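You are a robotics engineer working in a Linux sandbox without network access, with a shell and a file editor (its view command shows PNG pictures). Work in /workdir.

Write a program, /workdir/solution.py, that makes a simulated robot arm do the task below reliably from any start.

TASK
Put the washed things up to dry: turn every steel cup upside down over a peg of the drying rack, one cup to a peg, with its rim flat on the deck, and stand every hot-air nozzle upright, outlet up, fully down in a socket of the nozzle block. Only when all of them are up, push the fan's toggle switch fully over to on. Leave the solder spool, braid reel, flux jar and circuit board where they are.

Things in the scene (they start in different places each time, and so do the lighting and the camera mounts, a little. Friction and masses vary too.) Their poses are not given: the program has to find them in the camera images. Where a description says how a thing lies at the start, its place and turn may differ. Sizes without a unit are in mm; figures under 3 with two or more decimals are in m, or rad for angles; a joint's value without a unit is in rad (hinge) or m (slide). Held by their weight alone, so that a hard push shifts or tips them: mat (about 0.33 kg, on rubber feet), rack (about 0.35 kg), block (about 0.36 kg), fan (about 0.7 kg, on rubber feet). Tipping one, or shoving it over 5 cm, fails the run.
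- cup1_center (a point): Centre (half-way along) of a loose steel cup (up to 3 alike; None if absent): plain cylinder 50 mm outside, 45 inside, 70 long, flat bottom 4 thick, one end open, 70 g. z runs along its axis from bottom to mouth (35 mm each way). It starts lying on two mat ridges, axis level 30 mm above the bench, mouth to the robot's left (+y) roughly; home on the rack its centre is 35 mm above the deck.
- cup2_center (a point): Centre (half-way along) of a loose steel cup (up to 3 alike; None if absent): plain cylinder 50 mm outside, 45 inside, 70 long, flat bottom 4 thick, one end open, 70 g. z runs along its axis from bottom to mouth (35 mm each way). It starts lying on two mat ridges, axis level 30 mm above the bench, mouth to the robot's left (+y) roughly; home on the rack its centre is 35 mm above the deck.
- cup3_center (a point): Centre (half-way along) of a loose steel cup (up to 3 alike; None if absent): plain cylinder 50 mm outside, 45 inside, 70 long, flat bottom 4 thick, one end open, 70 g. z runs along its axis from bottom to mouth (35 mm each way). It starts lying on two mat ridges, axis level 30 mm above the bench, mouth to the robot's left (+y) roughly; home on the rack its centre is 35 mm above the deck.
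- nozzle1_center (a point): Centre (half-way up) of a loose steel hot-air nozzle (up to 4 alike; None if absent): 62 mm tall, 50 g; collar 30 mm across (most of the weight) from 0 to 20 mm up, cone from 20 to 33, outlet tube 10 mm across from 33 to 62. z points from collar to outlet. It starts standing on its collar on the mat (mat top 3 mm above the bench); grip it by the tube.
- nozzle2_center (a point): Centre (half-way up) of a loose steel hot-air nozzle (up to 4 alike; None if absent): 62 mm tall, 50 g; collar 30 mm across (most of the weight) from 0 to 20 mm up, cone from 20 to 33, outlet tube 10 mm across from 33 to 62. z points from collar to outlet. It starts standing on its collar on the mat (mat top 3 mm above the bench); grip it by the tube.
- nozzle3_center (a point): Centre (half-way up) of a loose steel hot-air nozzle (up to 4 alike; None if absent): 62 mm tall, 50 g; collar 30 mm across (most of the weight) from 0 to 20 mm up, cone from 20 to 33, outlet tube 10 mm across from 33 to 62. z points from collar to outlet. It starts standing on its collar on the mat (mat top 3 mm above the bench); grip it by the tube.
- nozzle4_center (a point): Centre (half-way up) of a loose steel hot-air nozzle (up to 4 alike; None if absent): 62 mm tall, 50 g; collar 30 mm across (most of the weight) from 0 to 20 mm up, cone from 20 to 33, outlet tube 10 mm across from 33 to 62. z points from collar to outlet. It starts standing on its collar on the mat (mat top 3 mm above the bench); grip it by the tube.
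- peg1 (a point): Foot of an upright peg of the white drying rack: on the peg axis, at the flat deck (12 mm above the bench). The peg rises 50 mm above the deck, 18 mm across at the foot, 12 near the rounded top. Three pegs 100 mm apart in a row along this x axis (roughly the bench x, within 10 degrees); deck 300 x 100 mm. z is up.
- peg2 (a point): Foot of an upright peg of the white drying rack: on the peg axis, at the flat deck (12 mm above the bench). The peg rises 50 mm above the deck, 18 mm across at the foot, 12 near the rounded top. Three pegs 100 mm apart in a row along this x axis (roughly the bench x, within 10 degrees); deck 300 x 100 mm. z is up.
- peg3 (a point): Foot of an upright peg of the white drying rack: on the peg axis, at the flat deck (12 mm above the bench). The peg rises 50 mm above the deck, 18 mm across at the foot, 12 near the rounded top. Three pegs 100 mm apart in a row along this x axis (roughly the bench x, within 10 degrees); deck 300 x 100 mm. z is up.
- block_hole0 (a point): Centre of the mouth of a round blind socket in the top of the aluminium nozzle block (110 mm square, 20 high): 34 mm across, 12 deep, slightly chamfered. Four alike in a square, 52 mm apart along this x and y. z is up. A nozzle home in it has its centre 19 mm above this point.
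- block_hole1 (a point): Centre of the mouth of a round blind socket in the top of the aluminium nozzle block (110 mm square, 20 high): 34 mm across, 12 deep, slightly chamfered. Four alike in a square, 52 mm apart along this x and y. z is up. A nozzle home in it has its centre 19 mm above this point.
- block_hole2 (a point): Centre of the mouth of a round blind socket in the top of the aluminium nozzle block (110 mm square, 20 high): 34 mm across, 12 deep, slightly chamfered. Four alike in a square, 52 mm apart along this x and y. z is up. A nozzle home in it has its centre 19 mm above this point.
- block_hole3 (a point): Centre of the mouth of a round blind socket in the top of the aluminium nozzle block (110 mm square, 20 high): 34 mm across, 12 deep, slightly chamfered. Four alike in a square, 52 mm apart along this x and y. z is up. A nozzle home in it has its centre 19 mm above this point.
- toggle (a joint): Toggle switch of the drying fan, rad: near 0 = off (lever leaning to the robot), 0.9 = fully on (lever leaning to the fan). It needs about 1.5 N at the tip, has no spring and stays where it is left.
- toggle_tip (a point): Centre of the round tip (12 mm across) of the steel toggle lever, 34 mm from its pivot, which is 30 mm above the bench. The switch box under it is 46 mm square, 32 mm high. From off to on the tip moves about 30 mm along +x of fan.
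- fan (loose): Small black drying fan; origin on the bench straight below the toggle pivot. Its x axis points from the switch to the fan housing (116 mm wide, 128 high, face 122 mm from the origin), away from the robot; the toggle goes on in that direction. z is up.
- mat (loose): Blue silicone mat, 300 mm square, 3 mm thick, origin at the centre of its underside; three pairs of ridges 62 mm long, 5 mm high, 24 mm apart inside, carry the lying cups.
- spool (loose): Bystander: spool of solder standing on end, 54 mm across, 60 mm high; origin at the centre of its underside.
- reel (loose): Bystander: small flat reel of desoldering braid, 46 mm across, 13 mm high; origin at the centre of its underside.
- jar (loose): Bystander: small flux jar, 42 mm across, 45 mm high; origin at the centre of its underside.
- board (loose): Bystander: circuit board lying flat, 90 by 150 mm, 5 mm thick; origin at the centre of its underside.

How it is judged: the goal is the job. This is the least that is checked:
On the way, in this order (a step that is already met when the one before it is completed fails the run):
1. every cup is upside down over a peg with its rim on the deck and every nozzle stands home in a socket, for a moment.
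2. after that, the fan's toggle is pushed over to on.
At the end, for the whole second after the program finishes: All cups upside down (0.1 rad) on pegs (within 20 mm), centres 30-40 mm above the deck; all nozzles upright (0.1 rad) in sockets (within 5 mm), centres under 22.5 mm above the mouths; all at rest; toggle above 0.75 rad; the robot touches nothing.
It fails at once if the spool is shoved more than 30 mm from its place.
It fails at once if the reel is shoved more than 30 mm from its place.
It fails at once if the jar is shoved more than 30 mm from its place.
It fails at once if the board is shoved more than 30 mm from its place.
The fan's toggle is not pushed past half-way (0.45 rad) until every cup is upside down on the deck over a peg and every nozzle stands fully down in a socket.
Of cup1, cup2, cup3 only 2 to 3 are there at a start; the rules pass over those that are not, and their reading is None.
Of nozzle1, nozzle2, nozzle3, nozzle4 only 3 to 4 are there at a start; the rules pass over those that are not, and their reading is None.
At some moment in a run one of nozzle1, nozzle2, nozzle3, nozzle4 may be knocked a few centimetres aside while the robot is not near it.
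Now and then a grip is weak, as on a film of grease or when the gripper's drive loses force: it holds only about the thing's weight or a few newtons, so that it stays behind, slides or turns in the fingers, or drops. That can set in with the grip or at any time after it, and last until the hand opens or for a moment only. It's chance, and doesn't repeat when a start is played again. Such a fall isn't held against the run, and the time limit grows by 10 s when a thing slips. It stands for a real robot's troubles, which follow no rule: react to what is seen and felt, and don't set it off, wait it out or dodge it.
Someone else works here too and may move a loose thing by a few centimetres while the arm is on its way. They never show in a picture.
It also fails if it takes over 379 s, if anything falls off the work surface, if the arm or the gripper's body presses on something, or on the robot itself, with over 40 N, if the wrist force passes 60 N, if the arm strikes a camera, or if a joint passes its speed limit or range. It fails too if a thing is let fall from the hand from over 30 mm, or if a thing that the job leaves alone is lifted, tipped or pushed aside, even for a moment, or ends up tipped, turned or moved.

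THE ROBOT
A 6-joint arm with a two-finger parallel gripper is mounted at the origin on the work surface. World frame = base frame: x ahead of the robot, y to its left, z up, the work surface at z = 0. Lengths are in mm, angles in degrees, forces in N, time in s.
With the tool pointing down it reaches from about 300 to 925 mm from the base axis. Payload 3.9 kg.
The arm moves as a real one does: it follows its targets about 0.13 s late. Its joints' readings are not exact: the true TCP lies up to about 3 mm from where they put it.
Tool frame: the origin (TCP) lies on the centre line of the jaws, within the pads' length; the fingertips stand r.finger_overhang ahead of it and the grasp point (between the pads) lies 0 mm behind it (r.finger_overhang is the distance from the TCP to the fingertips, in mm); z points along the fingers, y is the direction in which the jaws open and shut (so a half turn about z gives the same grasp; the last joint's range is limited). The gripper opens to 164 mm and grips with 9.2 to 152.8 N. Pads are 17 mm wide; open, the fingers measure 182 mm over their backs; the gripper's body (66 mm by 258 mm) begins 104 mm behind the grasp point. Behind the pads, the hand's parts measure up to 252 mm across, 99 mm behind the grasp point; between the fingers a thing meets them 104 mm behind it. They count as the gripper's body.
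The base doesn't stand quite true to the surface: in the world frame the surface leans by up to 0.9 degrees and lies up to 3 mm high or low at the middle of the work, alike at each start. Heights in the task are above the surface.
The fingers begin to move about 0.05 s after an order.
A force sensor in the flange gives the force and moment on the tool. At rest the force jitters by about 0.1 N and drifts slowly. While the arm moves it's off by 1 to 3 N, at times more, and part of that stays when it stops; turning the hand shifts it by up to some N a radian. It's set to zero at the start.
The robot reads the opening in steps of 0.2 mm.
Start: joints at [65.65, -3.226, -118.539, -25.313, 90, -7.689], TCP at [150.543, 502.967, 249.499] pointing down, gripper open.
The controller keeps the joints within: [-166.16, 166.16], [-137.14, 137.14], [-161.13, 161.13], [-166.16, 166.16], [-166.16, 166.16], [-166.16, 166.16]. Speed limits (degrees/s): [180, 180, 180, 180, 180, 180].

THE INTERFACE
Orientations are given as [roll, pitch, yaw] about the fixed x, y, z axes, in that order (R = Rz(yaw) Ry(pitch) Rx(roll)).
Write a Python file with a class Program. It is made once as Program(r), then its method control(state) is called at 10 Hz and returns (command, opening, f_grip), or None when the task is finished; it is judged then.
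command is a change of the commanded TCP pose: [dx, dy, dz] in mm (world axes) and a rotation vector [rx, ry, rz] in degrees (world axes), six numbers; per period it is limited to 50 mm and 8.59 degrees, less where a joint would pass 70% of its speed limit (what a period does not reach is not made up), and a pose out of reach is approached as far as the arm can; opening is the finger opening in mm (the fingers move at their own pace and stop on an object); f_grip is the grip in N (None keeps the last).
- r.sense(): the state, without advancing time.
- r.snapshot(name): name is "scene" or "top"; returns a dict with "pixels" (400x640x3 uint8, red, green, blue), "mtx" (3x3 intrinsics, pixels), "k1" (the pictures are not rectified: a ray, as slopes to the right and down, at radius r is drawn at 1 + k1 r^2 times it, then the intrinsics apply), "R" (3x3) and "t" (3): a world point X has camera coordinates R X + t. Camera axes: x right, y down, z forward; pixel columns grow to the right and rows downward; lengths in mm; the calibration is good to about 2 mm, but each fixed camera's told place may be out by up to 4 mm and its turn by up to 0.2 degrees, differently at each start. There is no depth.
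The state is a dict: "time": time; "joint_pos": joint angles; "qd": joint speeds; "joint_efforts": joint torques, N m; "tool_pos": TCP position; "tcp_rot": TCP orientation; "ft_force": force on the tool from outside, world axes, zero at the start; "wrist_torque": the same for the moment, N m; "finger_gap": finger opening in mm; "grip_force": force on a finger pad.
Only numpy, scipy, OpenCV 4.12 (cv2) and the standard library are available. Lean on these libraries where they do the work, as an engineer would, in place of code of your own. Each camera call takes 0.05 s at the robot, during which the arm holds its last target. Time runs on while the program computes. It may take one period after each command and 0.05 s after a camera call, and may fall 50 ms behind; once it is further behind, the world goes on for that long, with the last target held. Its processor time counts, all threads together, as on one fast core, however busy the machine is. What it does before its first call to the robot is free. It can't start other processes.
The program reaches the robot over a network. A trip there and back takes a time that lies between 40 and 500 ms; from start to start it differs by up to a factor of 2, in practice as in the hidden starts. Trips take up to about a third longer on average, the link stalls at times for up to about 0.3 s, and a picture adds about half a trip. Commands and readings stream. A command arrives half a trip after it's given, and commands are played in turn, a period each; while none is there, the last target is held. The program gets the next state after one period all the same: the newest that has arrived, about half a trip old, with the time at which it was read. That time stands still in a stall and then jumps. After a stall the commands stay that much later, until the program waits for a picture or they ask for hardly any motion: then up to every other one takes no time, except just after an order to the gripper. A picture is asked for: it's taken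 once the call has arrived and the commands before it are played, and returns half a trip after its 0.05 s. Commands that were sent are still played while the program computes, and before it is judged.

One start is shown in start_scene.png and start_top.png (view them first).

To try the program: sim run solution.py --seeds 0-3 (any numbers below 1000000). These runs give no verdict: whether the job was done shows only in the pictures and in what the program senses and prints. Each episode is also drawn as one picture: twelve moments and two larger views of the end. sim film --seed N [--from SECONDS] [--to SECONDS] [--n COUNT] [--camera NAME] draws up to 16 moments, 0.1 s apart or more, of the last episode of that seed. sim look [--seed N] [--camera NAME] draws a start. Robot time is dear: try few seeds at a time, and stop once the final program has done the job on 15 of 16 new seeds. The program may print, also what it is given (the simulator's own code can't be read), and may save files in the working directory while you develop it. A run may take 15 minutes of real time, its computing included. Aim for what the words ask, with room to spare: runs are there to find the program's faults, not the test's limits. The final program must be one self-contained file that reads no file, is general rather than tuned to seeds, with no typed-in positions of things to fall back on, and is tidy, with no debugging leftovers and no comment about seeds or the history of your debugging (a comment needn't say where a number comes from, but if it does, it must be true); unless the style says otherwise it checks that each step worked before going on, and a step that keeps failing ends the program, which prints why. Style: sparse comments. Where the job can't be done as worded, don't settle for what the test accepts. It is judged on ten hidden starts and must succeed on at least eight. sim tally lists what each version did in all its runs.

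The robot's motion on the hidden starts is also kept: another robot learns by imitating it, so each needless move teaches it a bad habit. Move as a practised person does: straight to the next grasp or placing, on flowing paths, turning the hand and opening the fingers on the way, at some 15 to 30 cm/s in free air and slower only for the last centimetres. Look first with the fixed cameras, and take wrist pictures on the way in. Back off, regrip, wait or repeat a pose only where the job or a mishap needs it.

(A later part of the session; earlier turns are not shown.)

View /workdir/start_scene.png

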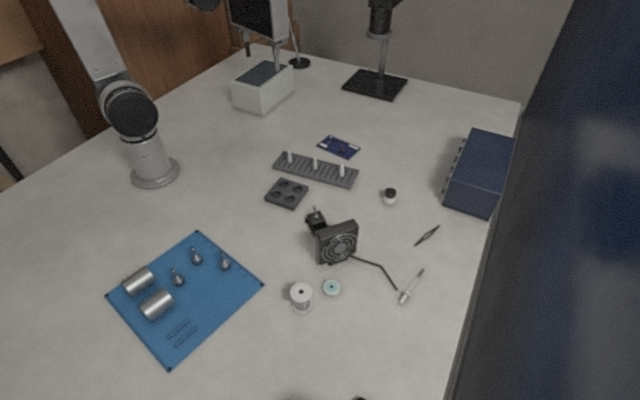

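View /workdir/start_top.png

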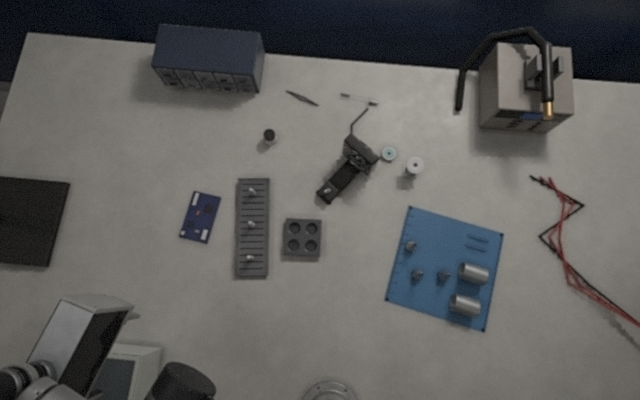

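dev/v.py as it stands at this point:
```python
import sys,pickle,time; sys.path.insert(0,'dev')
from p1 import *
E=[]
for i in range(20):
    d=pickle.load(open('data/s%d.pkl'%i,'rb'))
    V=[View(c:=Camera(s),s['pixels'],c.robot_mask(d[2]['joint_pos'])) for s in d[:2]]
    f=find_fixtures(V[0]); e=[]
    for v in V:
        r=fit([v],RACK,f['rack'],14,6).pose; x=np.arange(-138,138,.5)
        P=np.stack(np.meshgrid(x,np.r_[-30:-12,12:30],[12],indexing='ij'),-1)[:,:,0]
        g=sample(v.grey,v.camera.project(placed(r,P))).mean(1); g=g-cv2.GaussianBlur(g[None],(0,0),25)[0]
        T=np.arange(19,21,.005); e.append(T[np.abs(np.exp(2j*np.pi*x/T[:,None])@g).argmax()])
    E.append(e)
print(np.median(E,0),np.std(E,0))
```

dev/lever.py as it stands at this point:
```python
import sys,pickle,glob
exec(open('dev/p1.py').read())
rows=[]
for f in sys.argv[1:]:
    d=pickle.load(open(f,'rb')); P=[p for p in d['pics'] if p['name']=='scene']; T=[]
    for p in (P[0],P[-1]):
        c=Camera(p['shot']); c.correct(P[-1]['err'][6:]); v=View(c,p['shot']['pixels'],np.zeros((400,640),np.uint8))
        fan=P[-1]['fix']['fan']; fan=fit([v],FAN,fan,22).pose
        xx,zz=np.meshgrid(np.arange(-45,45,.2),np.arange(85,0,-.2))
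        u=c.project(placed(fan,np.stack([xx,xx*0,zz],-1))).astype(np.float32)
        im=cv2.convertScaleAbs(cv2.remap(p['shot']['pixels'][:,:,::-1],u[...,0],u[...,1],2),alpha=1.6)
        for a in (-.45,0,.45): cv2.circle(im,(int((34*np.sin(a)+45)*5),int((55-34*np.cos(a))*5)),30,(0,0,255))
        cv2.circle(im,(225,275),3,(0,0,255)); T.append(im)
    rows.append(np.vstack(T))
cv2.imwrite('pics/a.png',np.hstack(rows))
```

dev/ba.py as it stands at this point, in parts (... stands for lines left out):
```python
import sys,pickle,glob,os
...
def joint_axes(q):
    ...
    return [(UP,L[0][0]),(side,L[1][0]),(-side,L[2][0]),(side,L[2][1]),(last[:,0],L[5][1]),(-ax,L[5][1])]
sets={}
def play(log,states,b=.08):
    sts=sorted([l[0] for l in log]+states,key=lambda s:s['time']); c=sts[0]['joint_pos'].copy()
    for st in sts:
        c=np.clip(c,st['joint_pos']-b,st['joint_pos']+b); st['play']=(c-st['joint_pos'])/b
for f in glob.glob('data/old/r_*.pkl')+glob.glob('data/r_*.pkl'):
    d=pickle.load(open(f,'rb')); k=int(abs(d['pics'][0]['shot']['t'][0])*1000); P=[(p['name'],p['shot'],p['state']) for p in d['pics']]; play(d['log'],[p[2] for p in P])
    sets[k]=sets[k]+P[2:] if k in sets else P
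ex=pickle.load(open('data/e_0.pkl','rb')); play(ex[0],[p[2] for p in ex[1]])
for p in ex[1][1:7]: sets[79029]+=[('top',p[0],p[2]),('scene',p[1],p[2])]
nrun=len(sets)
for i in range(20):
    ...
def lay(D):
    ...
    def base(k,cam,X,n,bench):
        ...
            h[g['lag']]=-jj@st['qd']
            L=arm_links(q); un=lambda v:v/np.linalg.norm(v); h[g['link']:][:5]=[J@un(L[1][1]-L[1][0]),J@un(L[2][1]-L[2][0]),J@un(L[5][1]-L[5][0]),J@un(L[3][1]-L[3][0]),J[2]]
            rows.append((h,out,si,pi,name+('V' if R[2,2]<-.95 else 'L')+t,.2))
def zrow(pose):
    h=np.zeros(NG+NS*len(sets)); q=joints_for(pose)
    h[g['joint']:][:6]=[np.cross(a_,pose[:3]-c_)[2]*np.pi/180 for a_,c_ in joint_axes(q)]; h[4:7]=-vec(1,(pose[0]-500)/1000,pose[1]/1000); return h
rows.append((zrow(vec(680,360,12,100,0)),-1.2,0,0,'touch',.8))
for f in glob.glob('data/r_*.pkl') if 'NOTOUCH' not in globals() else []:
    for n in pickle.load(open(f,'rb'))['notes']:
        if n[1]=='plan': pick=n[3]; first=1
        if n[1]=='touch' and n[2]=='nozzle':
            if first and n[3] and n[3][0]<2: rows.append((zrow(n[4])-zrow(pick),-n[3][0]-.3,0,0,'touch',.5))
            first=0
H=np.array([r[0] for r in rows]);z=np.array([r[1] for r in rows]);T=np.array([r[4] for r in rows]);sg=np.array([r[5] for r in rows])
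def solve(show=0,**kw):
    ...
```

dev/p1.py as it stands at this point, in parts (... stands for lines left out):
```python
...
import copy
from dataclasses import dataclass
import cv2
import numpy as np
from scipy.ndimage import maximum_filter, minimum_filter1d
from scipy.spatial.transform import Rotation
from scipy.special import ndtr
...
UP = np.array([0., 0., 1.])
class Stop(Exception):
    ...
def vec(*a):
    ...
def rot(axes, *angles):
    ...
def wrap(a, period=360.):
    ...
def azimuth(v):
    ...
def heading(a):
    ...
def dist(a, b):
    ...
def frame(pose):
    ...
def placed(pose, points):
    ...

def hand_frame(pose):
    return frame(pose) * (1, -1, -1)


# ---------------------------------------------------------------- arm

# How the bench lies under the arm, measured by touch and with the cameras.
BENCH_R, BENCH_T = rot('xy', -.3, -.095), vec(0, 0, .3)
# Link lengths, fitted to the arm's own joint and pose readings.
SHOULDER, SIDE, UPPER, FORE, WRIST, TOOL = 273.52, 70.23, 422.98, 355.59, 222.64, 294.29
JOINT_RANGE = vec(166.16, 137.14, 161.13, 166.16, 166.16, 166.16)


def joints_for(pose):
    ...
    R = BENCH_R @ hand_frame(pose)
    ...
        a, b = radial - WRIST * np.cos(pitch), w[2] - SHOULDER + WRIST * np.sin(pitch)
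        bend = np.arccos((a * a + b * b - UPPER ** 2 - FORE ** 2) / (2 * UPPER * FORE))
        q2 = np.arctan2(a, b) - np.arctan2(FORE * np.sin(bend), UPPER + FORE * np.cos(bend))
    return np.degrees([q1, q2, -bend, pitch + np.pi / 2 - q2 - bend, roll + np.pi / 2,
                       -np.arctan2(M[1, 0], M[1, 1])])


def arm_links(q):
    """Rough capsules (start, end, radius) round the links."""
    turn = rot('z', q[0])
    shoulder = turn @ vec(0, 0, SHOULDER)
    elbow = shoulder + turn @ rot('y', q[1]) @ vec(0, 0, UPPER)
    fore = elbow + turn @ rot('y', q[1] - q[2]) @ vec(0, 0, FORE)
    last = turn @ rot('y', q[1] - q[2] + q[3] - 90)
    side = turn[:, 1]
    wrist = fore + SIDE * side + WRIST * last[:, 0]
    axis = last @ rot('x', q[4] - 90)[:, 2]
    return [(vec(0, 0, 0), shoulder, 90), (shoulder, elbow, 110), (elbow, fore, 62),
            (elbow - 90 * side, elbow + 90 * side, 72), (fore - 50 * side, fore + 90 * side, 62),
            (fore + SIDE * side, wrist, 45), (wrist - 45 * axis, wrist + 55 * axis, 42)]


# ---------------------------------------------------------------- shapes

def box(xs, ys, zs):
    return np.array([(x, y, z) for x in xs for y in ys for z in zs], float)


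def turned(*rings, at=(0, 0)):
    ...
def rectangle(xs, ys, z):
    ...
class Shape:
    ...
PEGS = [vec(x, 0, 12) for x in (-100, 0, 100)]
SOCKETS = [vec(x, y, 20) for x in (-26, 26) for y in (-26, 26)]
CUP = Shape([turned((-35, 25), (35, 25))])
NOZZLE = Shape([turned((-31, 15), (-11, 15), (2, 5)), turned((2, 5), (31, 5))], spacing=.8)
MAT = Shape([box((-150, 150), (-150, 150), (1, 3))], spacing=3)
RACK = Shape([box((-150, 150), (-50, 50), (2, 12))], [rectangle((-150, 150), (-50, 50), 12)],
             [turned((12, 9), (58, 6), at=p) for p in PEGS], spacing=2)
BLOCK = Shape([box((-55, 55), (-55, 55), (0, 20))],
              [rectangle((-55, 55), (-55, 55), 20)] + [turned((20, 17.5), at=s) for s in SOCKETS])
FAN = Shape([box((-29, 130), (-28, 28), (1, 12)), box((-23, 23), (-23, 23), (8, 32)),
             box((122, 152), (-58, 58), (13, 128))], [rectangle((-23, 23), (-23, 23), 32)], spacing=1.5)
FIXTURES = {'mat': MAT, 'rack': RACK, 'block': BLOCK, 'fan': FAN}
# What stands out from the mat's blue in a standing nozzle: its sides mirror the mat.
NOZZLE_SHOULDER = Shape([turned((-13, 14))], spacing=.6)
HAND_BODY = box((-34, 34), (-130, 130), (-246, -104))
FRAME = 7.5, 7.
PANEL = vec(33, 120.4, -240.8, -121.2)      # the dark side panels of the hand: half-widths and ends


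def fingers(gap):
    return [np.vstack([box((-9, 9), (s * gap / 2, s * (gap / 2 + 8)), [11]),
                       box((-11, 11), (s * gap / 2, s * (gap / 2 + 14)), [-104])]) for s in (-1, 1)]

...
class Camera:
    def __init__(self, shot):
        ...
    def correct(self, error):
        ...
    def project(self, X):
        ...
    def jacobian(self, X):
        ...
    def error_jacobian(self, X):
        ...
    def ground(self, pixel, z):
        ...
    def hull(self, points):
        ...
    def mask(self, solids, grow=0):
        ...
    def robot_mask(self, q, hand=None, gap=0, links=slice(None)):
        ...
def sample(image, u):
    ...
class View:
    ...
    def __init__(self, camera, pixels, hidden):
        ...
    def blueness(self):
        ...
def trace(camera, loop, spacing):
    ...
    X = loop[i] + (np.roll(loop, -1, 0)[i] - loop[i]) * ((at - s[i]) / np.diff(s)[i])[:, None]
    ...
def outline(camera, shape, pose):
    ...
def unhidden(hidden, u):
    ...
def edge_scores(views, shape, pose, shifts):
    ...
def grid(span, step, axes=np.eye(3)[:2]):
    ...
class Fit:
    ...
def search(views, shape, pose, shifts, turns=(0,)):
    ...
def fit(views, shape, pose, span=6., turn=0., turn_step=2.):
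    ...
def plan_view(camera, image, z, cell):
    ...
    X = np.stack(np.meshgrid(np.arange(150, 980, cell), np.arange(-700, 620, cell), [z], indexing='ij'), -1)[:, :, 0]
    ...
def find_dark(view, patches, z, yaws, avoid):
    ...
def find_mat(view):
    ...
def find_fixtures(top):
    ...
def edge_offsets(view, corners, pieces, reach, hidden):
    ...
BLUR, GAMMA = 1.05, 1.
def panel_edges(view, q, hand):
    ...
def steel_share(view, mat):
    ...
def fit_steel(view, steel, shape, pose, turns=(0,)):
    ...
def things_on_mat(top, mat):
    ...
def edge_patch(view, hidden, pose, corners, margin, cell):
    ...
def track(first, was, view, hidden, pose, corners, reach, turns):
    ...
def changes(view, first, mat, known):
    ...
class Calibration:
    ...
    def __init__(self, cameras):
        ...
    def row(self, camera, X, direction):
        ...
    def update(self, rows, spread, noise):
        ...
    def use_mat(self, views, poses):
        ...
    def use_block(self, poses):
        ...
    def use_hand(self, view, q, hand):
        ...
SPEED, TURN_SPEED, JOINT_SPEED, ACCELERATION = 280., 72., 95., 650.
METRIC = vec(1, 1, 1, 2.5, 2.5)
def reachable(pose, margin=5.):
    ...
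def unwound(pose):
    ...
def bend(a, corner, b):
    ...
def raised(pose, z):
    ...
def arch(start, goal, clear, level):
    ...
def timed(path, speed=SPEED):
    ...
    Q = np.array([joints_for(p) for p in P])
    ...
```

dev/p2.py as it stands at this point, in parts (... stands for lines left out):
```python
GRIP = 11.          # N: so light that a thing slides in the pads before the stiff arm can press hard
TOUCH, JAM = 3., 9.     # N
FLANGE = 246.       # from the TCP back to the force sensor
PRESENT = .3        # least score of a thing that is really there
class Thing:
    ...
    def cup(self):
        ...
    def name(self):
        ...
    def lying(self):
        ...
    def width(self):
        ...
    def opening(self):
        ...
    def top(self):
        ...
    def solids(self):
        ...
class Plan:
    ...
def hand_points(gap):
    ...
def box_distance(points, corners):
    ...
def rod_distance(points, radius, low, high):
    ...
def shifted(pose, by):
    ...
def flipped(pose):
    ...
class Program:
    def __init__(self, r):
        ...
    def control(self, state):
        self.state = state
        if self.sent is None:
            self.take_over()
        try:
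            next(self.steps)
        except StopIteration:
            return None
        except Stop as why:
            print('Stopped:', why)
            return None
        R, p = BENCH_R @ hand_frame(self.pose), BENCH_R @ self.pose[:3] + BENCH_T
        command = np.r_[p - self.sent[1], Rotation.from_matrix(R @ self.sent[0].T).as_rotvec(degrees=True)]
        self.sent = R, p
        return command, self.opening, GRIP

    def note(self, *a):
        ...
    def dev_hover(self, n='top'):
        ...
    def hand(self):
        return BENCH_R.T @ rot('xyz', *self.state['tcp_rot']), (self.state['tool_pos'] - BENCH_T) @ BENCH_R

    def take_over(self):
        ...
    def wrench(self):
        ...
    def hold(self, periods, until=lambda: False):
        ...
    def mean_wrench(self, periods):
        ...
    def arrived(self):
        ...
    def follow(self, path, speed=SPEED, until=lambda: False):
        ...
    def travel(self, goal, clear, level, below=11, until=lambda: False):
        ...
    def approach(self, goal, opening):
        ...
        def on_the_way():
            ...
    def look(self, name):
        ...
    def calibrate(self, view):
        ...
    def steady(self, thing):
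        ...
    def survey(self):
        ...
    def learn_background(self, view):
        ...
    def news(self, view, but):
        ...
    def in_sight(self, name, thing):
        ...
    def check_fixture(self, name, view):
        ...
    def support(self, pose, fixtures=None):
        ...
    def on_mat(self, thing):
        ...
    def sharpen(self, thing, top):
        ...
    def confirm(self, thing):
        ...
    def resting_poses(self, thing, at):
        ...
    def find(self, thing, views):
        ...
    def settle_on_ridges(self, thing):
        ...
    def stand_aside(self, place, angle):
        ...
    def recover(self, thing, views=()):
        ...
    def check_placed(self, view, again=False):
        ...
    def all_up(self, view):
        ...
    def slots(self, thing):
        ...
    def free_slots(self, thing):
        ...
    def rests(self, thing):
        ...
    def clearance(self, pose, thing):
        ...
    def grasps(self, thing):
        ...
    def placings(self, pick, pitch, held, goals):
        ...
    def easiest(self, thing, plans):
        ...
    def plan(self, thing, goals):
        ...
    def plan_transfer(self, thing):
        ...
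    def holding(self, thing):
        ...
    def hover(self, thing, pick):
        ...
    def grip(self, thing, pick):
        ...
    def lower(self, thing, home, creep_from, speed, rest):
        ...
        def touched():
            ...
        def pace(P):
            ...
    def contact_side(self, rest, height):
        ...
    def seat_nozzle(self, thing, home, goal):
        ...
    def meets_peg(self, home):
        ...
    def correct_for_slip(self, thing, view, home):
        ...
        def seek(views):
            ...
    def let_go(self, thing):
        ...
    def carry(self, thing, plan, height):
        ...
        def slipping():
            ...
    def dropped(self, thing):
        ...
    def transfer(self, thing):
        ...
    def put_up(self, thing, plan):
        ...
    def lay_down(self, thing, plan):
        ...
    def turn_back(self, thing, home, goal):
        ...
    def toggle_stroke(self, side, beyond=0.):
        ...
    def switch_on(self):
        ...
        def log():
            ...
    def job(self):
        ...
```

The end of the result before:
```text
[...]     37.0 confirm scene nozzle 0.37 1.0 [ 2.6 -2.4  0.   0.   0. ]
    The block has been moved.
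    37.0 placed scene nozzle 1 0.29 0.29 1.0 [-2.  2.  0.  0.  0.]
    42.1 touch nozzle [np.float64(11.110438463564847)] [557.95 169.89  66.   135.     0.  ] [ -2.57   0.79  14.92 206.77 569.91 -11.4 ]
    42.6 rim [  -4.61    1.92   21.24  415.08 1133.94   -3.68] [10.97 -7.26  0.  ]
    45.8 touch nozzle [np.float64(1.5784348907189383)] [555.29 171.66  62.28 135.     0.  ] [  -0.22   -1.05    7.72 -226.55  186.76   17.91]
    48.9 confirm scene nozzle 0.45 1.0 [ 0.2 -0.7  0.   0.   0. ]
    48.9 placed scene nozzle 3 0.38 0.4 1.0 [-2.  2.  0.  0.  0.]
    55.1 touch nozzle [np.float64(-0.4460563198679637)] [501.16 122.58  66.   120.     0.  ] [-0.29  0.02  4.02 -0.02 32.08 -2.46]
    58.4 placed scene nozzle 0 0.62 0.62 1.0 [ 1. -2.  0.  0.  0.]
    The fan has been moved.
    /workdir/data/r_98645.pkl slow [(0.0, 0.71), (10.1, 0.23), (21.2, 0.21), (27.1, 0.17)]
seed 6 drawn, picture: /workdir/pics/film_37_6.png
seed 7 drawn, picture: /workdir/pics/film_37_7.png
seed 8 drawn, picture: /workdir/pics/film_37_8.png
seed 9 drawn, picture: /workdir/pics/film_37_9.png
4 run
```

```bash
cd /workdir; X="QD=.6;NOTOUCH=1" python3 dev/ba.py; cat > dev/v.py <<'E'
import sys,pickle,glob
exec(open('dev/p1.py').read())
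np.set_printoptions(precision=1,suppress=True,linewidth=200)
T=[]
for f in sorted(glob.glob('data/r_*')):
  d=pickle.load(open(f,'rb')); print(f,d['pics'][-1]['err']*np.tile([1,1,1,573,573,573],2))
  print([(n[2],n[-1][:2]) for n in d['notes'] if n[1]=='calib'][:9]); print([n[-1][:2] for n in d['notes'] if n[1]=='fixture' and n[2]=='block'])
  I=[i for i,p in enumerate(d['pics']) if p['name']=='scene' and p['pose'] is not None and abs(p['pose'][2]-100)<1 and p['pose'][4]==0][0]
  for i in (I-1,I):
    p=d['pics'][i]; c=Camera(p['shot']); c.correct(p['err'][6:]); t=(p['state']['tool_pos']-BENCH_T)@BENCH_R; u0=c.project(t-(0,0,40))-(20,32)
    im=cv2.convertScaleAbs(cv2.warpAffine(p['shot']['pixels'][:,:,::-1],np.array([[12,0,-12*u0[0]],[0,12,-12*u0[1]]]),(480,720),flags=2),alpha=1.4)
    R=BENCH_R.T@rot('xyz',*p['state']['tcp_rot'])
    for s in fingers(p['state']['finger_gap']): cv2.polylines(im,[np.int32((c.hull(s@R.T+t)-u0)*12)],True,(0,255,0))
    U=list(outline(c,BLOCK,p['fix']['block'])[0])+[u for n,q,s in p['things'] if n=='nozzle' for u in outline(c,NOZZLE,q)[0]]
    for u in U: cv2.circle(im,np.int32((u-u0)*12),1,(0,0,255),-1)
    T.append(im)
cv2.imwrite('pics/a.png',np.vstack([np.hstack(T[::2]),np.hstack(T[1::2])]))
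E
python3 dev/v.py
```

View /workdir/pics/a.png

```text
{'Gcam': 1e-06, 'Gk1': 0.0001, 'Gf': 0.0001, 'Gplay': 0.0001, 'Gsag': 0.0001, 'Glag': 0.0001, 'Gpbias': 0.0001, 'Sjoint': 0.04, 'Gjoint': 0.0001} ev 2238.2
    panel [-0.61 -0.05  0.34  0.51] +- [0.13 0.05 0.27 0.25]
    bench [-0.02 -1.08  1.71] +- [0.34 0.83 0.77]
    mbias [0.07 0.1 ] +- [0.03 0.04]
    blk [-1.04] +- [0.39]
    b 80 med -0.00 mad 0.11 out 0.00
    m 320 med -0.00 mad 0.06 out 0.00
    sceneLback 7 med 0.15 mad 0.22 out 0.00
    sceneLfront 17 med -0.11 mad 0.57 out 0.12
    sceneLside 64 med 0.03 mad 0.20 out 0.02
    sceneVback 56 med 0.01 mad 0.14 out 0.05
    sceneVfront 68 med -0.03 mad 0.15 out 0.03
    sceneVside 158 med -0.04 mad 0.14 out 0.03
    topLback 17 med -0.04 mad 0.10 out 0.00
    topLfront 25 med 0.02 mad 0.19 out 0.00
    topLside 54 med 0.04 mad 0.11 out 0.00
    topVback 7 med 0.09 mad 0.18 out 0.00
    topVside 27 med 0.02 mad 0.13 out 0.00
    touch 1 med -0.79 mad 1.18 out 1.00
    33501 [-0.24 -0.51 -0.39  0.03  0.17 -0.16 -0.57  2.01  2.78  0.02  0.1   0.21 -0.   -0.    0.01 -0.04  0.    0.01  0.01  0.  ]
    79029 [ 2.13  2.15 -0.03  0.03 -0.05 -0.12 -0.79 -1.78  3.2   0.13  0.09 -0.05  0.    0.   -0.03  0.02 -0.02  0.01 -0.04 -0.03]
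    101550 [-2.08  4.05 -0.99  0.14  0.09  0.03  0.31 -0.92  0.37  0.01  0.04  0.02 -0.    0.    0.01  0.   -0.    0.    0.   -0.  ]
    127092 [-0.27  0.98 -0.75 -0.    0.05 -0.09 -0.36  0.05 -0.86 -0.01  0.02  0.06  0.   -0.   -0.    0.01 -0.01  0.   -0.   -0.01]
    40095 [-0.51 -0.96  1.43 -0.06  0.01 -0.04 -2.51  0.67 -0.48 -0.02 -0.08  0.02  0.   -0.   -0.01 -0.01  0.02 -0.01 -0.01 -0.01]
    123578 [ 3.18  0.44 -0.82 -0.03 -0.08  0.09 -2.42  1.68 -1.31  0.12 -0.12  0.02 -0.   -0.    0.02  0.02 -0.01 -0.   -0.   -0.02]
    28766 [-0.21  0.26  0.64 -0.07  0.09  0.12 -0.19  0.86  0.04 -0.02  0.14 -0.1   0.   -0.    0.01  0.02 -0.04  0.02 -0.02 -0.04]
    49896 [-0.92 -0.01  2.5  -0.06  0.06  0.02  1.76  3.17  1.42 -0.13  0.04  0.14  0.    0.    0.05  0.   -0.05  0.02 -0.02 -0.01]
    98645 [ 4.19  2.25  0.72  0.03  0.01 -0.1  -2.06  0.73 -0.48  0.19  0.04  0.01  0.   -0.   -0.01  0.03 -0.04  0.02 -0.02  0.  ]
    114888 [ 1.08 -0.93  0.29 -0.01  0.06 -0.12  1.96  1.67 -1.99 -0.19 -0.05 -0.07  0.   -0.   -0.02  0.01 -0.02 -0.02 -0.02 -0.06]
{'Gcam': 1e-06, 'Gk1': 0.0001, 'Gf': 0.0001, 'Gplay': 0.0001, 'Gsag': 0.0001, 'Glag': 0.0001, 'Gpbias': 0.0001, 'Sjoint': 0.04} ev 2198.6
    panel [-0.48 -0.11 -0.4  -0.32] +- [0.13 0.06 0.32 0.29]
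    bench [-0.82 -1.13  1.36] +- [0.47 0.83 0.77]
    mbias [0.09 0.13] +- [0.04 0.04]
    joint [ 0.02  0.06 -0.09  0.02 -0.18 -0.21] +- [0.03 0.04 0.03 0.05 0.04 0.04]
    blk [-0.9] +- [0.39]
    b 80 med -0.00 mad 0.12 out 0.00
    m 320 med -0.00 mad 0.06 out 0.00
    sceneLback 7 med 0.10 mad 0.21 out 0.00
    sceneLfront 17 med -0.07 mad 0.51 out 0.12
    sceneLside 64 med 0.00 mad 0.15 out 0.02
    sceneVback 56 med 0.00 mad 0.14 out 0.05
    sceneVfront 68 med -0.04 mad 0.16 out 0.01
    sceneVside 158 med -0.03 mad 0.12 out 0.03
    topLback 17 med -0.02 mad 0.12 out 0.00
    topLfront 25 med 0.05 mad 0.15 out 0.00
    topLside 54 med 0.05 mad 0.10 out 0.00
    topVback 7 med 0.19 mad 0.28 out 0.14
    topVside 27 med 0.06 mad 0.11 out 0.00
    touch 1 med -0.18 mad 0.27 out 0.00
    33501 [-0.15 -0.79  0.31  0.02  0.15 -0.13 -0.4   1.37  2.86  0.02  0.09  0.16 -0.   -0.    0.01 -0.04  0.01  0.    0.03  0.01]
    79029 [ 2.34  1.76  0.06  0.03 -0.07 -0.12 -0.24 -2.17  3.28  0.16  0.1  -0.06  0.    0.   -0.04  0.02 -0.01  0.01 -0.03 -0.01]
    101550 [-1.61  3.97 -0.3   0.14  0.07  0.02  0.59 -0.8   0.51  0.01  0.03  0.01  0.    0.    0.01 -0.    0.01 -0.    0.    0.  ]
    127092 [-0.17 -0.03 -0.32  0.04  0.01 -0.09  0.14  0.14 -0.67 -0.    0.01  0.06 -0.   -0.   -0.    0.   -0.01 -0.    0.01  0.02]
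    40095 [-0.05 -1.12  1.64 -0.07 -0.01 -0.04 -2.06  0.01 -0.19  0.02 -0.1   0.02  0.   -0.   -0.01 -0.02  0.03 -0.02 -0.   -0.  ]
    123578 [ 3.37  0.21 -0.89 -0.03 -0.11  0.09 -1.78  1.14 -1.16  0.16 -0.12  0.03 -0.   -0.    0.02  0.02 -0.   -0.01 -0.   -0.01]
    28766 [-0.27  0.11  0.31 -0.08  0.05  0.14 -0.07  0.56  0.47 -0.    0.11 -0.11  0.    0.    0.01  0.01 -0.02  0.01 -0.01 -0.02]
    49896 [-0.75 -0.39  2.84 -0.06  0.02  0.    1.77  2.95  1.8  -0.11 -0.    0.15  0.    0.    0.04 -0.02 -0.01  0.02 -0.01  0.  ]
    98645 [ 4.35  2.14  0.51  0.02 -0.02 -0.11 -1.72  0.62 -0.23  0.21  0.02  0.02  0.   -0.   -0.01  0.03 -0.02  0.01 -0.01  0.01]
    114888 [ 1.07 -1.28  0.87 -0.    0.02 -0.13  2.12  1.54 -1.53 -0.18 -0.08 -0.07  0.   -0.   -0.02 -0.01  0.01 -0.03 -0.01 -0.04]
data/r_114888.pkl [ 1.1 -1.9  0.   0.4  0.7 -1.4  1.1  1.9 -2.4 -2.1 -0.7 -1.1]
[('top', array([-1.6, -0.9])), ('scene', array([-1.3,  0.8])), ('top', array([ 0., -0.])), ('top', array([0., 0.])), ('top', array([ 0.1, -0.1])), ('scene', array([-0.1,  0.1])), ('top', array([0., 0.])), ('top', array([0.1, 0. ])), ('scene', array([-0.1,  0. ]))]
[array([-0.2, -0.1]), array([ 1. , -1.9]), array([0.6, 1. ]), array([ 0.2, -0.5]), array([-0.1, -0.5]), array([ 4.5, -2.8])]
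data/r_28766.pkl [-1.   0.1 -0.5 -0.5  0.6  1.2 -1.   1.7 -0.6 -0.5  1.2 -1.1]
[('top', array([ 1.3, -0.7])), ('scene', array([-0.2,  0.7])), ('top', array([ 0.4, -0.3])), ('top', array([ 0.1, -0.1])), ('top', array([ 0.1, -0. ])), ('scene', array([-0. ,  0.1])), ('scene', array([0.2, 0. ])), ('scene', array([ 0.1, -0. ])), ('scene', array([-0.,  0.]))]
[array([ 0.2, -0.1]), array([ 4.7, -6.4]), array([ 0.3, -0.6]), array([ 0.5, -0.8]), array([ 0.5, -1.1]), array([-0.2, -0.8])]
data/r_49896.pkl [-1.1  0.   1.1 -0.5  0.8  0.7  1.1  4.1 -0.3 -1.2  1.   1.2]
[('top', array([-0.6, -1.4])), ('scene', array([0.8, 0.2])), ('top', array([-0.,  0.])), ('top', array([ 0.1, -0.2])), ('scene', array([0.2, 0. ])), ('scene', array([-0.1, -0. ])), ('scene', array([0. , 0.4])), ('scene', array([ 0.1, -0.1])), ('top', array([-0.,  0.]))]
[array([-0. , -0.4]), array([ 4.2, -6.2]), array([-0.2, -0.1]), array([-0.2, -0.4]), array([-0.1,  1.1]), array([2.9, 0.4]), array([-1.9,  2.4])]
data/r_98645.pkl [ 4.   1.8 -0.   0.3  0.3 -0.9 -3.6  1.5 -0.8  1.4 -0.  -0.3]
[('top', array([ 0.4, -3.5])), ('scene', array([0.1, 0.2])), ('top', array([-1.1,  0.7])), ('top', array([ 0.2, -0.1])), ('scene', array([0.1, 0. ])), ('top', array([-0.1, -0.1])), ('scene', array([0.2, 0.1])), ('scene', array([0.1, 0.1])), ('scene', array([0.1, 0.1]))]
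[array([0. , 0.1]), array([ 5. , -6.4]), array([0.2, 0.3]), array([-0.1, -0.8]), array([ 0.3, -1. ]), array([ 0.3, -1.6])]
```

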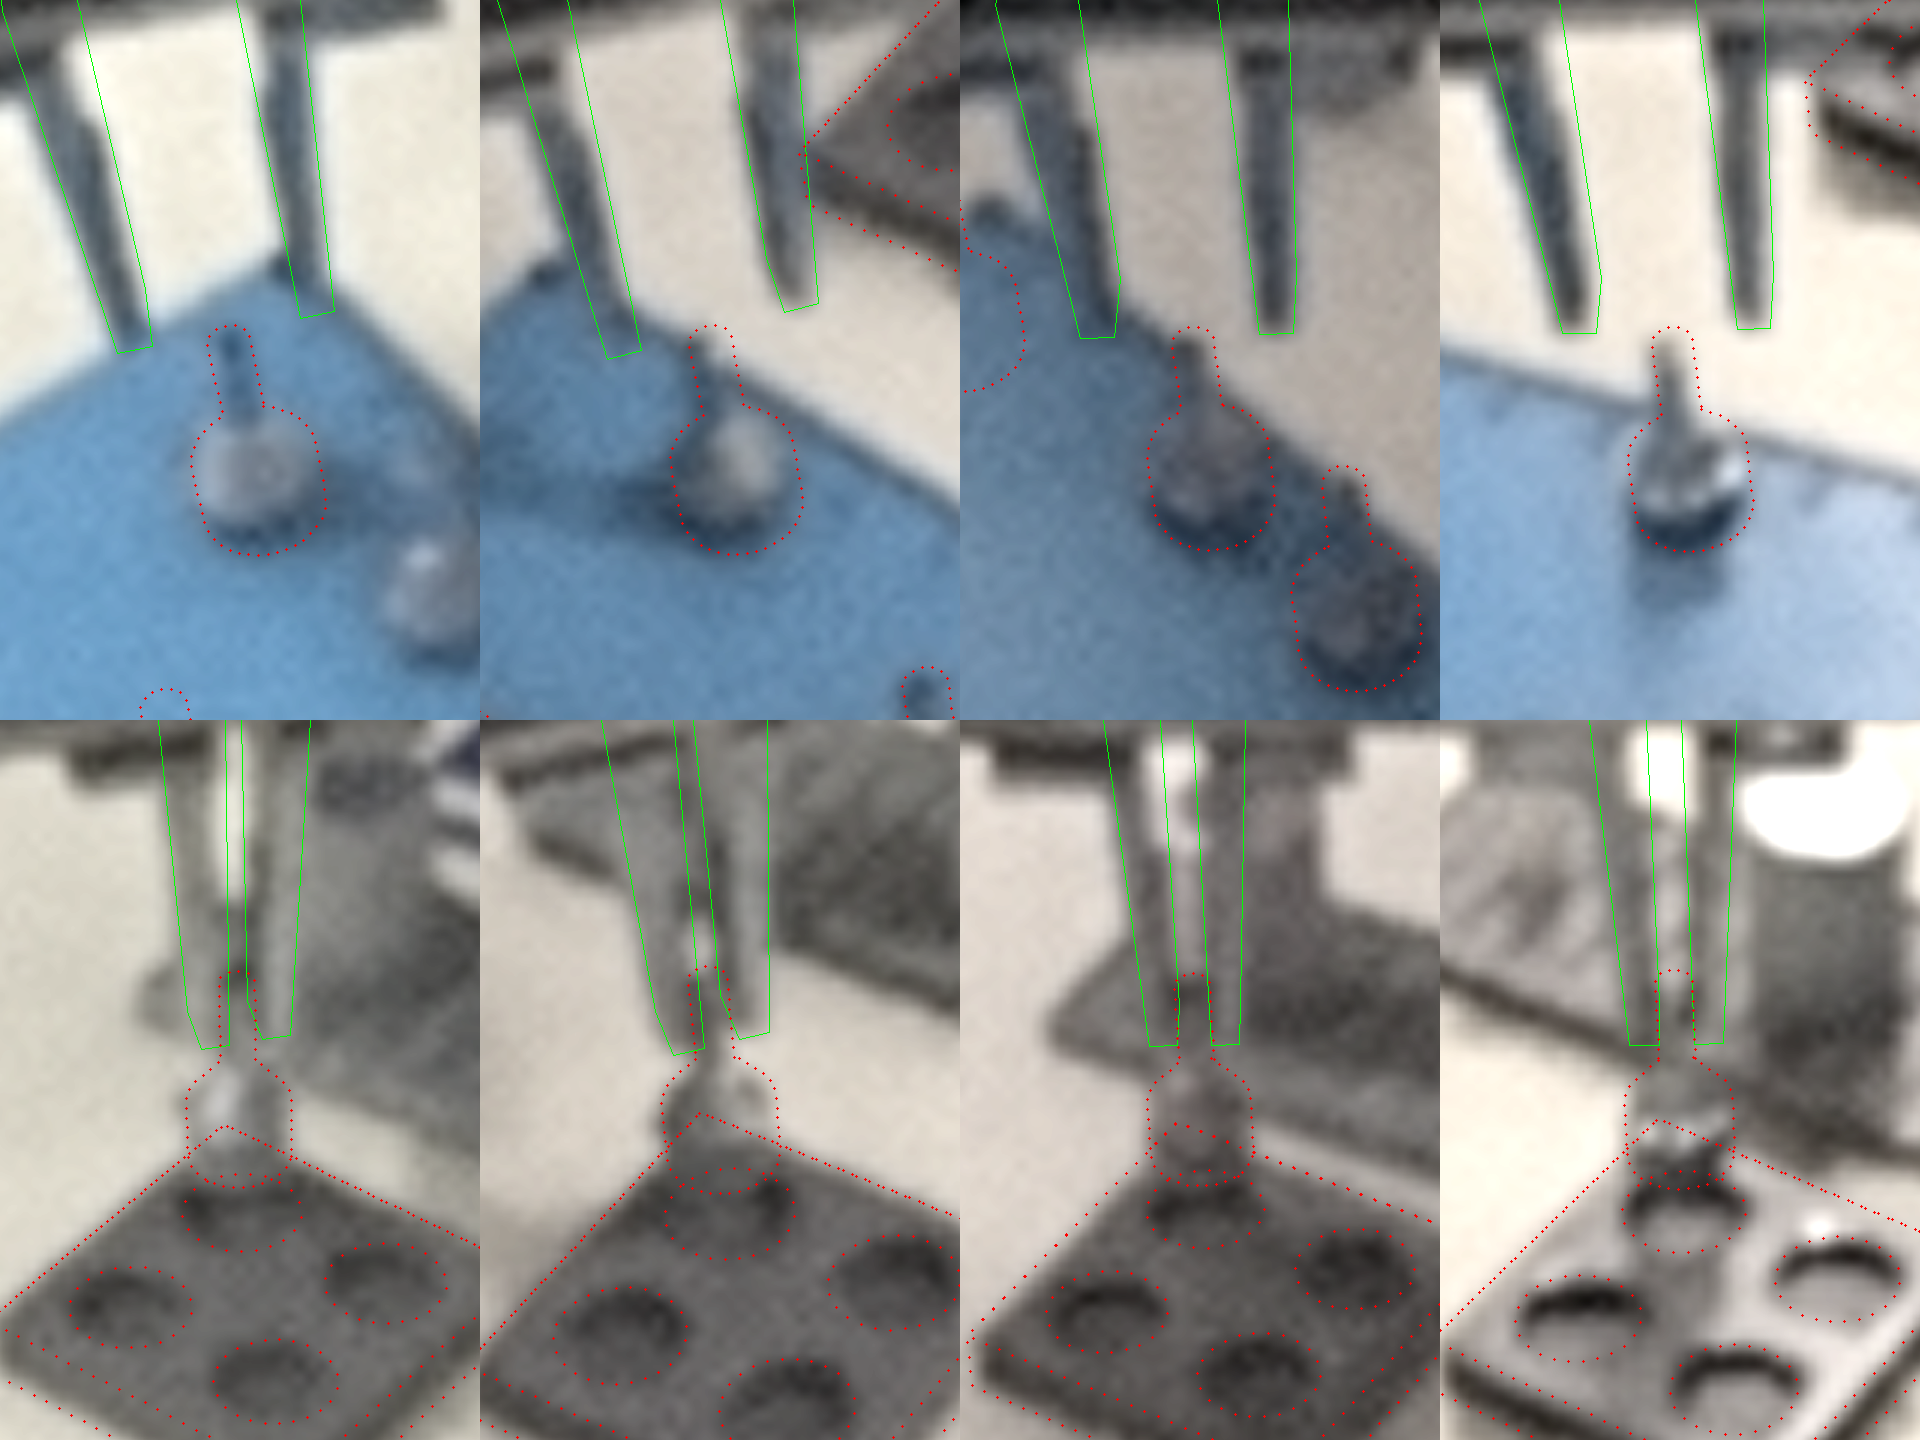

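```bash
cd /workdir; cat > dev/exp.py <<'E'

class Program(Program):
    def job(s):
        s.survey()
        for p in (vec(480,330,112,90,45),vec(500,-330,100,90,-45)):
            yield from s.approach(unwound(p),74); yield from s.hold(4); s.look('top'); s.look('scene')
        N=[t for t in s.things if not t.cup]; rec=[]
        for t in N:
            pick=s.plan_transfer(t).pick
            yield from s.approach(s.hover(t,pick),34); yield from s.hold(3); s.look('scene'); pick[:2]=t.pose[:2]
            ok=yield from s.grip(t,pick)
            up=shifted(pick,4*UP); tu=up+vec(0,0,0,-180*np.sign(pick[3]),0)
            yield from s.follow([pick,up]); yield from s.follow([up,tu]); yield from s.follow([tu,shifted(tu,-4*UP)],15); yield from s.hold(3)
            yield from s.let_go(t); rec.append((pick,ok))
        yield from s.approach(unwound(vec(480,200,130,-45,0)),34); yield from s.hold(3); v=s.look('top'); st=steel_share(v,s.fixtures['mat'])
        for t,(pick,ok) in zip(N,rec):
            f=fit_steel(v,st,NOZZLE_SHOULDER,t.pose).pose; d=(f-t.pose)[:3]@frame(pick); e=frame(pick)@vec(-d[0]/2,-d[1],0)
            print('RESULT',ok,t.pose[:2],'yaw',pick[3],'true-est',(e+pick[:3]-t.pose[:3])[:2],'tool',e@frame(pick))
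            t.true=pick[:3]+d[0]/2*heading(pick[3]); t.pose=f
        for t in N[:2]:
            t.pose[:2]=t.true[:2]; s.confirm=lambda th:(True,s.look('scene')); s.aim*=0
            yield from s.transfer(t)
E
mv data/r_* data/old2 2>/dev/null || (mkdir data/old2; mv data/r_* data/old2); (cat dev/p1.py dev/p2.py; echo "EXTRA=0;STEADY=1"; cat dev/wrap.py dev/exp.py) > dev/run.py; sim run dev/run.py --seeds 6-7 | grep -v "calib"; ls data/*
```

```text
seed 6: ran (52.95 s, 0.52 s of it while the program computed)
  peaks (forces smoothed over 0.04 s; joint_speed as a share of its limit): {'wrist_N': 22.8, 'joint_speed': 0.51}; upsets: ['nozzle1 knocked at 30.0 s']
  printed:
    RESULT True [452.24 -73.65] yaw 135.0 true-est [10.75 10.82] tool [ -0.   -14.85   0.  ]
    RESULT True [535.93 -85.34] yaw -45.000000000000014 true-est [-0.91 -1.81] tool [ 0.71 -2.12  0.  ]
    RESULT True [ 589.87 -103.95] yaw 135.0 true-est [ 1.19 -1.51] tool [-1.94  0.35  0.  ]
    RESULT True [ 638.57 -218.75] yaw -45.0 true-est [-1.12  0.62] tool [-1.24 -0.35  0.  ]
    The grip on a nozzle has failed.
    48.9 fixture block scene 0.91 0.79 [ 0.03 -0.27  0.    0.    0.  ]
    51.1 touch nozzle [np.float64(-0.5483623511611029)] [433.79 200.38  66.   -45.     0.  ] [  -1.55   -0.08    8.22 -194.82  418.35   -9.67]
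    /workdir/data/r_49896.pkl slow [(0.0, 0.59)]
seed 7: ran (55.28 s, 0.57 s of it while the program computed)
  peaks (forces smoothed over 0.04 s; joint_speed as a share of its limit): {'wrist_N': 21.7, 'joint_speed': 0.51}; upsets: ['nozzle2 knocked at 31.4 s']
  printed:
    RESULT True [ 504.15 -201.35] yaw 120.00000000000001 true-est [ 1.2  -0.59] tool [-1.3  -0.52  0.  ]
    RESULT True [515.98 -96.43] yaw -45.0 true-est [-1.24 -2.26] tool [ 0.8  -2.65  0.  ]
    RESULT True [ 611.88 -160.45] yaw 135.0 true-est [-0.04 -3.08] tool [-2.21  2.3   0.  ]
    RESULT True [ 653.31 -226.18] yaw -45.000000000000014 true-est [-2.44 -1.81] tool [-0.44 -3.01  0.  ]
    47.4 fixture block scene 0.94 0.8 [ 0.38 -0.2   0.    0.    0.  ]
    49.8 touch nozzle [np.float64(-0.507793255988517)] [511.56  77.32  66.   -45.     0.  ] [ -1.39  -0.58  10.65 -78.66 528.38   8.19]
    The grip on a nozzle has failed.
    /workdir/data/r_28766.pkl slow [(0.0, 0.59)]
seed 6 drawn, picture: /workdir/pics/film_39_6.png
seed 7 drawn, picture: /workdir/pics/film_39_7.png
2 run
data/e_0.pkl
data/r_28766.pkl
data/r_49896.pkl
data/s0.pkl
data/s1.pkl
data/s10.pkl
data/s11.pkl
data/s12.pkl
data/s13.pkl
data/s14.pkl
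data/s15.pkl
data/s16.pkl
data/s17.pkl
data/s18.pkl
data/s19.pkl
data/s2.pkl
data/s3.pkl
data/s4.pkl
data/s5.pkl
data/s6.pkl
data/s7.pkl
data/s8.pkl
data/s9.pkl

data/old:
r_101550.pkl
r_123578.pkl
r_127092.pkl
r_33501.pkl
r_40095.pkl
r_79029.pkl

data/old2:
r_114888.pkl
r_28766.pkl
r_49896.pkl
r_98645.pkl
```

```bash
cd /workdir; mkdir -p data/exp; mv data/r_* data/exp/; python3 - <<'E'
s=open('dev/ba.py').read()
s=s.replace("glob.glob('data/old/r_*.pkl')+glob.glob('data/r_*.pkl')","glob.glob('data/*/r_*.pkl')+glob.glob('data/r_*.pkl')")
s=s.replace("for f in glob.glob('data/r_*.pkl') if","for f in glob.glob('data/old2/r_*.pkl') if")
s=s.replace("zrow(vec(680,360,12,100,0)),-1.2,","zrow(vec(680,360,12,100,0)),-1.65,")
s=s[:s.index("solve(1,")]+"x=solve(1,**b)\n"
open('dev/ba.py','w').write(s)
E
X="QD=.6" python3 dev/ba.py | head -20
```

```text
{'Gcam': 1e-06, 'Gk1': 0.0001, 'Gf': 0.0001, 'Gplay': 0.0001, 'Gsag': 0.0001, 'Glag': 0.0001, 'Gpbias': 0.0001, 'Sjoint': 0.04} ev 2326.0
    panel [-0.55 -0.11 -0.58 -0.33] +- [0.12 0.05 0.3  0.28]
    bench [-0.95 -0.52  0.22] +- [0.41 0.74 0.55]
    mbias [0.07 0.15] +- [0.04 0.04]
    joint [ 0.02  0.08 -0.08  0.02 -0.14 -0.23] +- [0.03 0.04 0.03 0.05 0.04 0.03]
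    blk [-0.58] +- [0.35]
    b 80 med -0.01 mad 0.12 out 0.00
    m 320 med 0.00 mad 0.06 out 0.00
    sceneLback 9 med 0.15 mad 0.22 out 0.11
    sceneLfront 22 med -0.07 mad 0.58 out 0.23
    sceneLside 75 med 0.00 mad 0.16 out 0.01
    sceneVback 75 med -0.00 mad 0.13 out 0.04
    sceneVfront 96 med -0.03 mad 0.16 out 0.01
    sceneVside 207 med -0.02 mad 0.12 out 0.02
    topLback 21 med -0.02 mad 0.17 out 0.00
    topLfront 30 med 0.07 mad 0.15 out 0.00
    topLside 63 med 0.06 mad 0.11 out 0.00
    topVback 7 med 0.20 mad 0.29 out 0.14
    topVside 27 med 0.05 mad 0.10 out 0.00
    touch 7 med 0.26 mad 0.50 out 0.14
```

```bash
cd /workdir; python3 - <<'E'
s=open('dev/p1.py').read()
s=s.replace("""# How the bench lies under the arm, measured by touch and with the cameras.
BENCH_R, BENCH_T = rot('xy', -.3, -.095), vec(0, 0, .3)""","""# How the bench lies under the arm and how the joints misread, measured by touch and with the cameras.
BENCH_R, BENCH_T = rot('xy', -.29, -.065), vec(0, 0, -.4)
JOINT_ERROR = vec(.02, .08, -.08, .02, -.14, -.23)""")
s=s.replace("PANEL = vec(33, 120.4, -240.8, -121.2)","PANEL = vec(32.5, 120.3, -241.4, -121.5)")
a=s.index("def arm_links(q)"); b=s.index("# ---------------------------------------------------------------- shapes")
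s=s[:a]+'''def arm_chain(q):
    """Shoulder, elbow, end of the forearm, wrist, the sideways axis and the tool's frame, in the robot's frame."""
    q1, q2, q3, q4, q5, q6 = q
    upper, fore, last = (frame(vec(0, 0, 0, q1, pitch)) for pitch in (q2, q2 - q3, q2 - q3 + q4 - 90))
    elbow = SHOULDER * UP + UPPER * upper[:, 2]
    end = elbow + FORE * fore[:, 2]
    wrist = end + SIDE * last[:, 1] + WRIST * last[:, 0]
    return SHOULDER * UP, elbow, end, wrist, last[:, 1], last @ rot('zx', -q6, q5 - 90) * (1, -1, -1)


def tool_for(q):
    *_, wrist, _, R = arm_chain(q)
    return R, wrist + TOOL * R[:, 2]


def true_hand(readings):
    R, p = tool_for(readings + JOINT_ERROR)
    return BENCH_R.T @ R, (p - BENCH_T) @ BENCH_R


def arm_links(q):
    """Rough capsules (start, end, radius) round the links."""
    shoulder, elbow, end, wrist, side, R = arm_chain(q)
    return [(vec(0, 0, 0), shoulder, 90), (shoulder, elbow, 110), (elbow, end, 62),
            (elbow - 90 * side, elbow + 90 * side, 72), (end - 50 * side, end + 90 * side, 62),
            (end + SIDE * side, wrist, 45), (wrist + 45 * R[:, 2], wrist - 55 * R[:, 2], 42)]


'''+s[b:]
open('dev/p1.py','w').write(s)
s=open('dev/p2.py').read()
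s=s.replace("R, p = BENCH_R @ hand_frame(self.pose), BENCH_R @ self.pose[:3] + BENCH_T\n","R, p = tool_for(joints_for(self.pose) - JOINT_ERROR)\n")
s=s.replace("return BENCH_R.T @ rot('xyz', *self.state['tcp_rot']), (self.state['tool_pos'] - BENCH_T) @ BENCH_R","return true_hand(self.state['joint_pos'])")
open('dev/p2.py','w').write(s)
E
cat > dev/t6.py <<'E'
import sys,pickle,glob
exec(open('dev/p1.py').read()); exec(open('dev/p2.py').read())
np.set_printoptions(precision=2,suppress=True,linewidth=200)
def replay(d):
    P=d['pics']; cams={p['name']:Camera(p['shot']) for p in P[:2]}
    mk=lambda p:View(cams[p['name']],p['shot']['pixels'],cams[p['name']].robot_mask(p['state']['joint_pos'],true_hand(p['state']['joint_pos']),p['state']['finger_gap']))
    V=[mk(p) for p in P[:2]]; C=Calibration([v.camera for v in V]); f=find_fixtures(V[0]); a=fit(V[:1],MAT,f['mat'],8,4).pose; C.use_mat(V,[a,fit(V[1:],MAT,a,16).pose])
    b=fit(V[:1],BLOCK,f['block'],10,8).pose; C.use_block([b,fit(V[1:],BLOCK,b,6).pose])
    for p in P[2:]:
        if abs(p['state']['qd']).max()<.6: C.use_hand(mk(p),p['state']['joint_pos'],true_hand(p['state']['joint_pos']))
    return V,mk,fit(V[:1],MAT,a,8,2).pose
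yy,xx=np.mgrid[:400,:640]
def cen(v,g,p,thr,rad,h):
    u=v.camera.project(vec(*p[:2],21))
    for _ in range(4):
        w=np.maximum(g-thr,0)*(rad-np.hypot(xx-u[0],yy-u[1])).clip(0,1); u=vec((w*xx).sum(),(w*yy).sum())/w.sum()
    return v.camera.ground(u,h)[:2]
def ests(v,mat,p):
    st=steel_share(v,mat); on=st[1]; L=[]
    for b in v.blue,v.blueness():
        level=cv2.morphologyEx(cv2.GaussianBlur(b,(0,0),1)*on,cv2.MORPH_CLOSE,np.ones((31,31),np.uint8)); L.append((1-b/np.maximum(level,.05)).clip(0,1)*on)
    return [fit_steel(v,st,NOZZLE_SHOULDER,p).pose[:2],cen(v,st[0],p,.1,7.5,21),cen(v,st[0],p,.25,7.5,21),cen(v,st[0],p,0,9,21),cen(v,L[0],p,.2,7.5,21),cen(v,L[1],p,.1,7.5,21)]
E=[];PX=[]
for f in glob.glob('data/exp/*'):
    d=pickle.load(open(f,'rb')); V,mk,mat=replay(d); N=[q for n,q,s in d['pics'][6]['things'] if n=='nozzle']
    v2=mk(d['pics'][10]); T=[n[0] for n in d['notes'] if n[1]=='grip']
    for q,t in zip(N,T):
        R,p=true_hand([l[0] for l in d['log'] if l[0]['time']>=t][1]['joint_pos']); a=np.array(ests(V[0],mat,q)); b=np.array(ests(v2,mat,q)); dd=np.median(b-a,0)
        if np.hypot(*dd)>9: continue
        true=p[:2]-R[:2,0]*(dd@R[:2,0])/2-R[:2,1]*(dd@R[:2,1]); E.append(true-a); r=V[0].camera.at-q[:3]; PX.append(-r[:2]/r[2]); print(PX[-1],(true-a).ravel())
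E=np.array(E);print('mean',E.mean(0).ravel(),'\nsd  ',E.std(0).ravel())
L=[];TUBE=Shape([turned((3,5),(31,5))],spacing=.6)
for f in glob.glob('data/old*/r_*'):
    d=pickle.load(open(f,'rb')); V,mk,mat=replay(d)
    for s,q in things_on_mat(V[0],mat):
        if s is NOZZLE:
            c=fit(V[1:],NOZZLE,q,4).pose; lat=heading(azimuth(V[1].camera.at-q[:3])+90)[:2]; r=V[0].camera.at-q[:3]
            L.append(np.r_[(c[:2]-np.array(ests(V[0],mat,q)))@lat,-r[:2]@lat/r[2]])
L=np.array(L); print(len(L),L.mean(0),L.std(0))
for j in range(6): w=np.polyfit(L[:,6],L[:,j],1); print(w,(L[:,j]-np.polyval(w,L[:,6])).std())
E
python3 dev/t6.py
```

```text
[ 0.16 -0.24] [ 0.82  0.25  0.05  0.85  0.43  0.76 -0.27  0.86  2.95  0.91  0.05  0.85]
[ 0.17 -0.15] [nan nan nan nan nan nan nan nan nan nan nan nan]
[ 0.25 -0.2 ] [-0.39 -2.43 -1.29 -1.86 -0.32 -2.55 -2.05 -1.16  3.25 -1.26 -1.29 -1.86]
[ 0.29 -0.26] [-2.85 -1.4  -3.09 -0.69 -3.11 -1.01 -2.92 -0.57  0.69 -0.13 -3.09 -0.69]
[ 0.08 -0.12] [nan nan nan nan nan nan nan nan nan nan nan nan]
[ 0.15 -0.13] [-2.08 -1.53 -1.15 -1.33 -1.44 -1.82 -0.92 -0.74 -1.46 -1.48 -0.5  -1.38]
[ 0.2  -0.15] [ 0.66 -1.64  0.08 -0.53  0.21 -1.16  0.09  0.44  0.49 -0.01  0.03 -0.61]
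[ 0.24 -0.25] [-1.98  1.33 -0.42  0.39 -1.14  0.67  0.53 -0.08  0.03 -0.93 -0.43  0.42]
mean [nan nan nan nan nan nan nan nan nan nan nan nan] 
sd   [nan nan nan nan nan nan nan nan nan nan nan nan]
34 [-0.86 -0.73 -0.78 -0.67  0.06 -0.73 -0.01] [1.48 1.45 1.5  1.45 1.53 1.46 0.08]
[-6.18 -0.91] 1.3955588680471689
[-5.98 -0.78] 1.3612118338381924
[-6.83 -0.84] 1.3943916323982017
[-4.72 -0.71] 1.3947425308238883
[5.92 0.11] 1.45420863637297
[-6.22 -0.78] 1.3636587130318567
/workdir/dev/t6.py:16: RuntimeWarning: invalid value encountered in divide
  w=np.maximum(g-thr,0)*(rad-np.hypot(xx-u[0],yy-u[1])).clip(0,1); u=vec((w*xx).sum(),(w*yy).sum())/w.sum()
```

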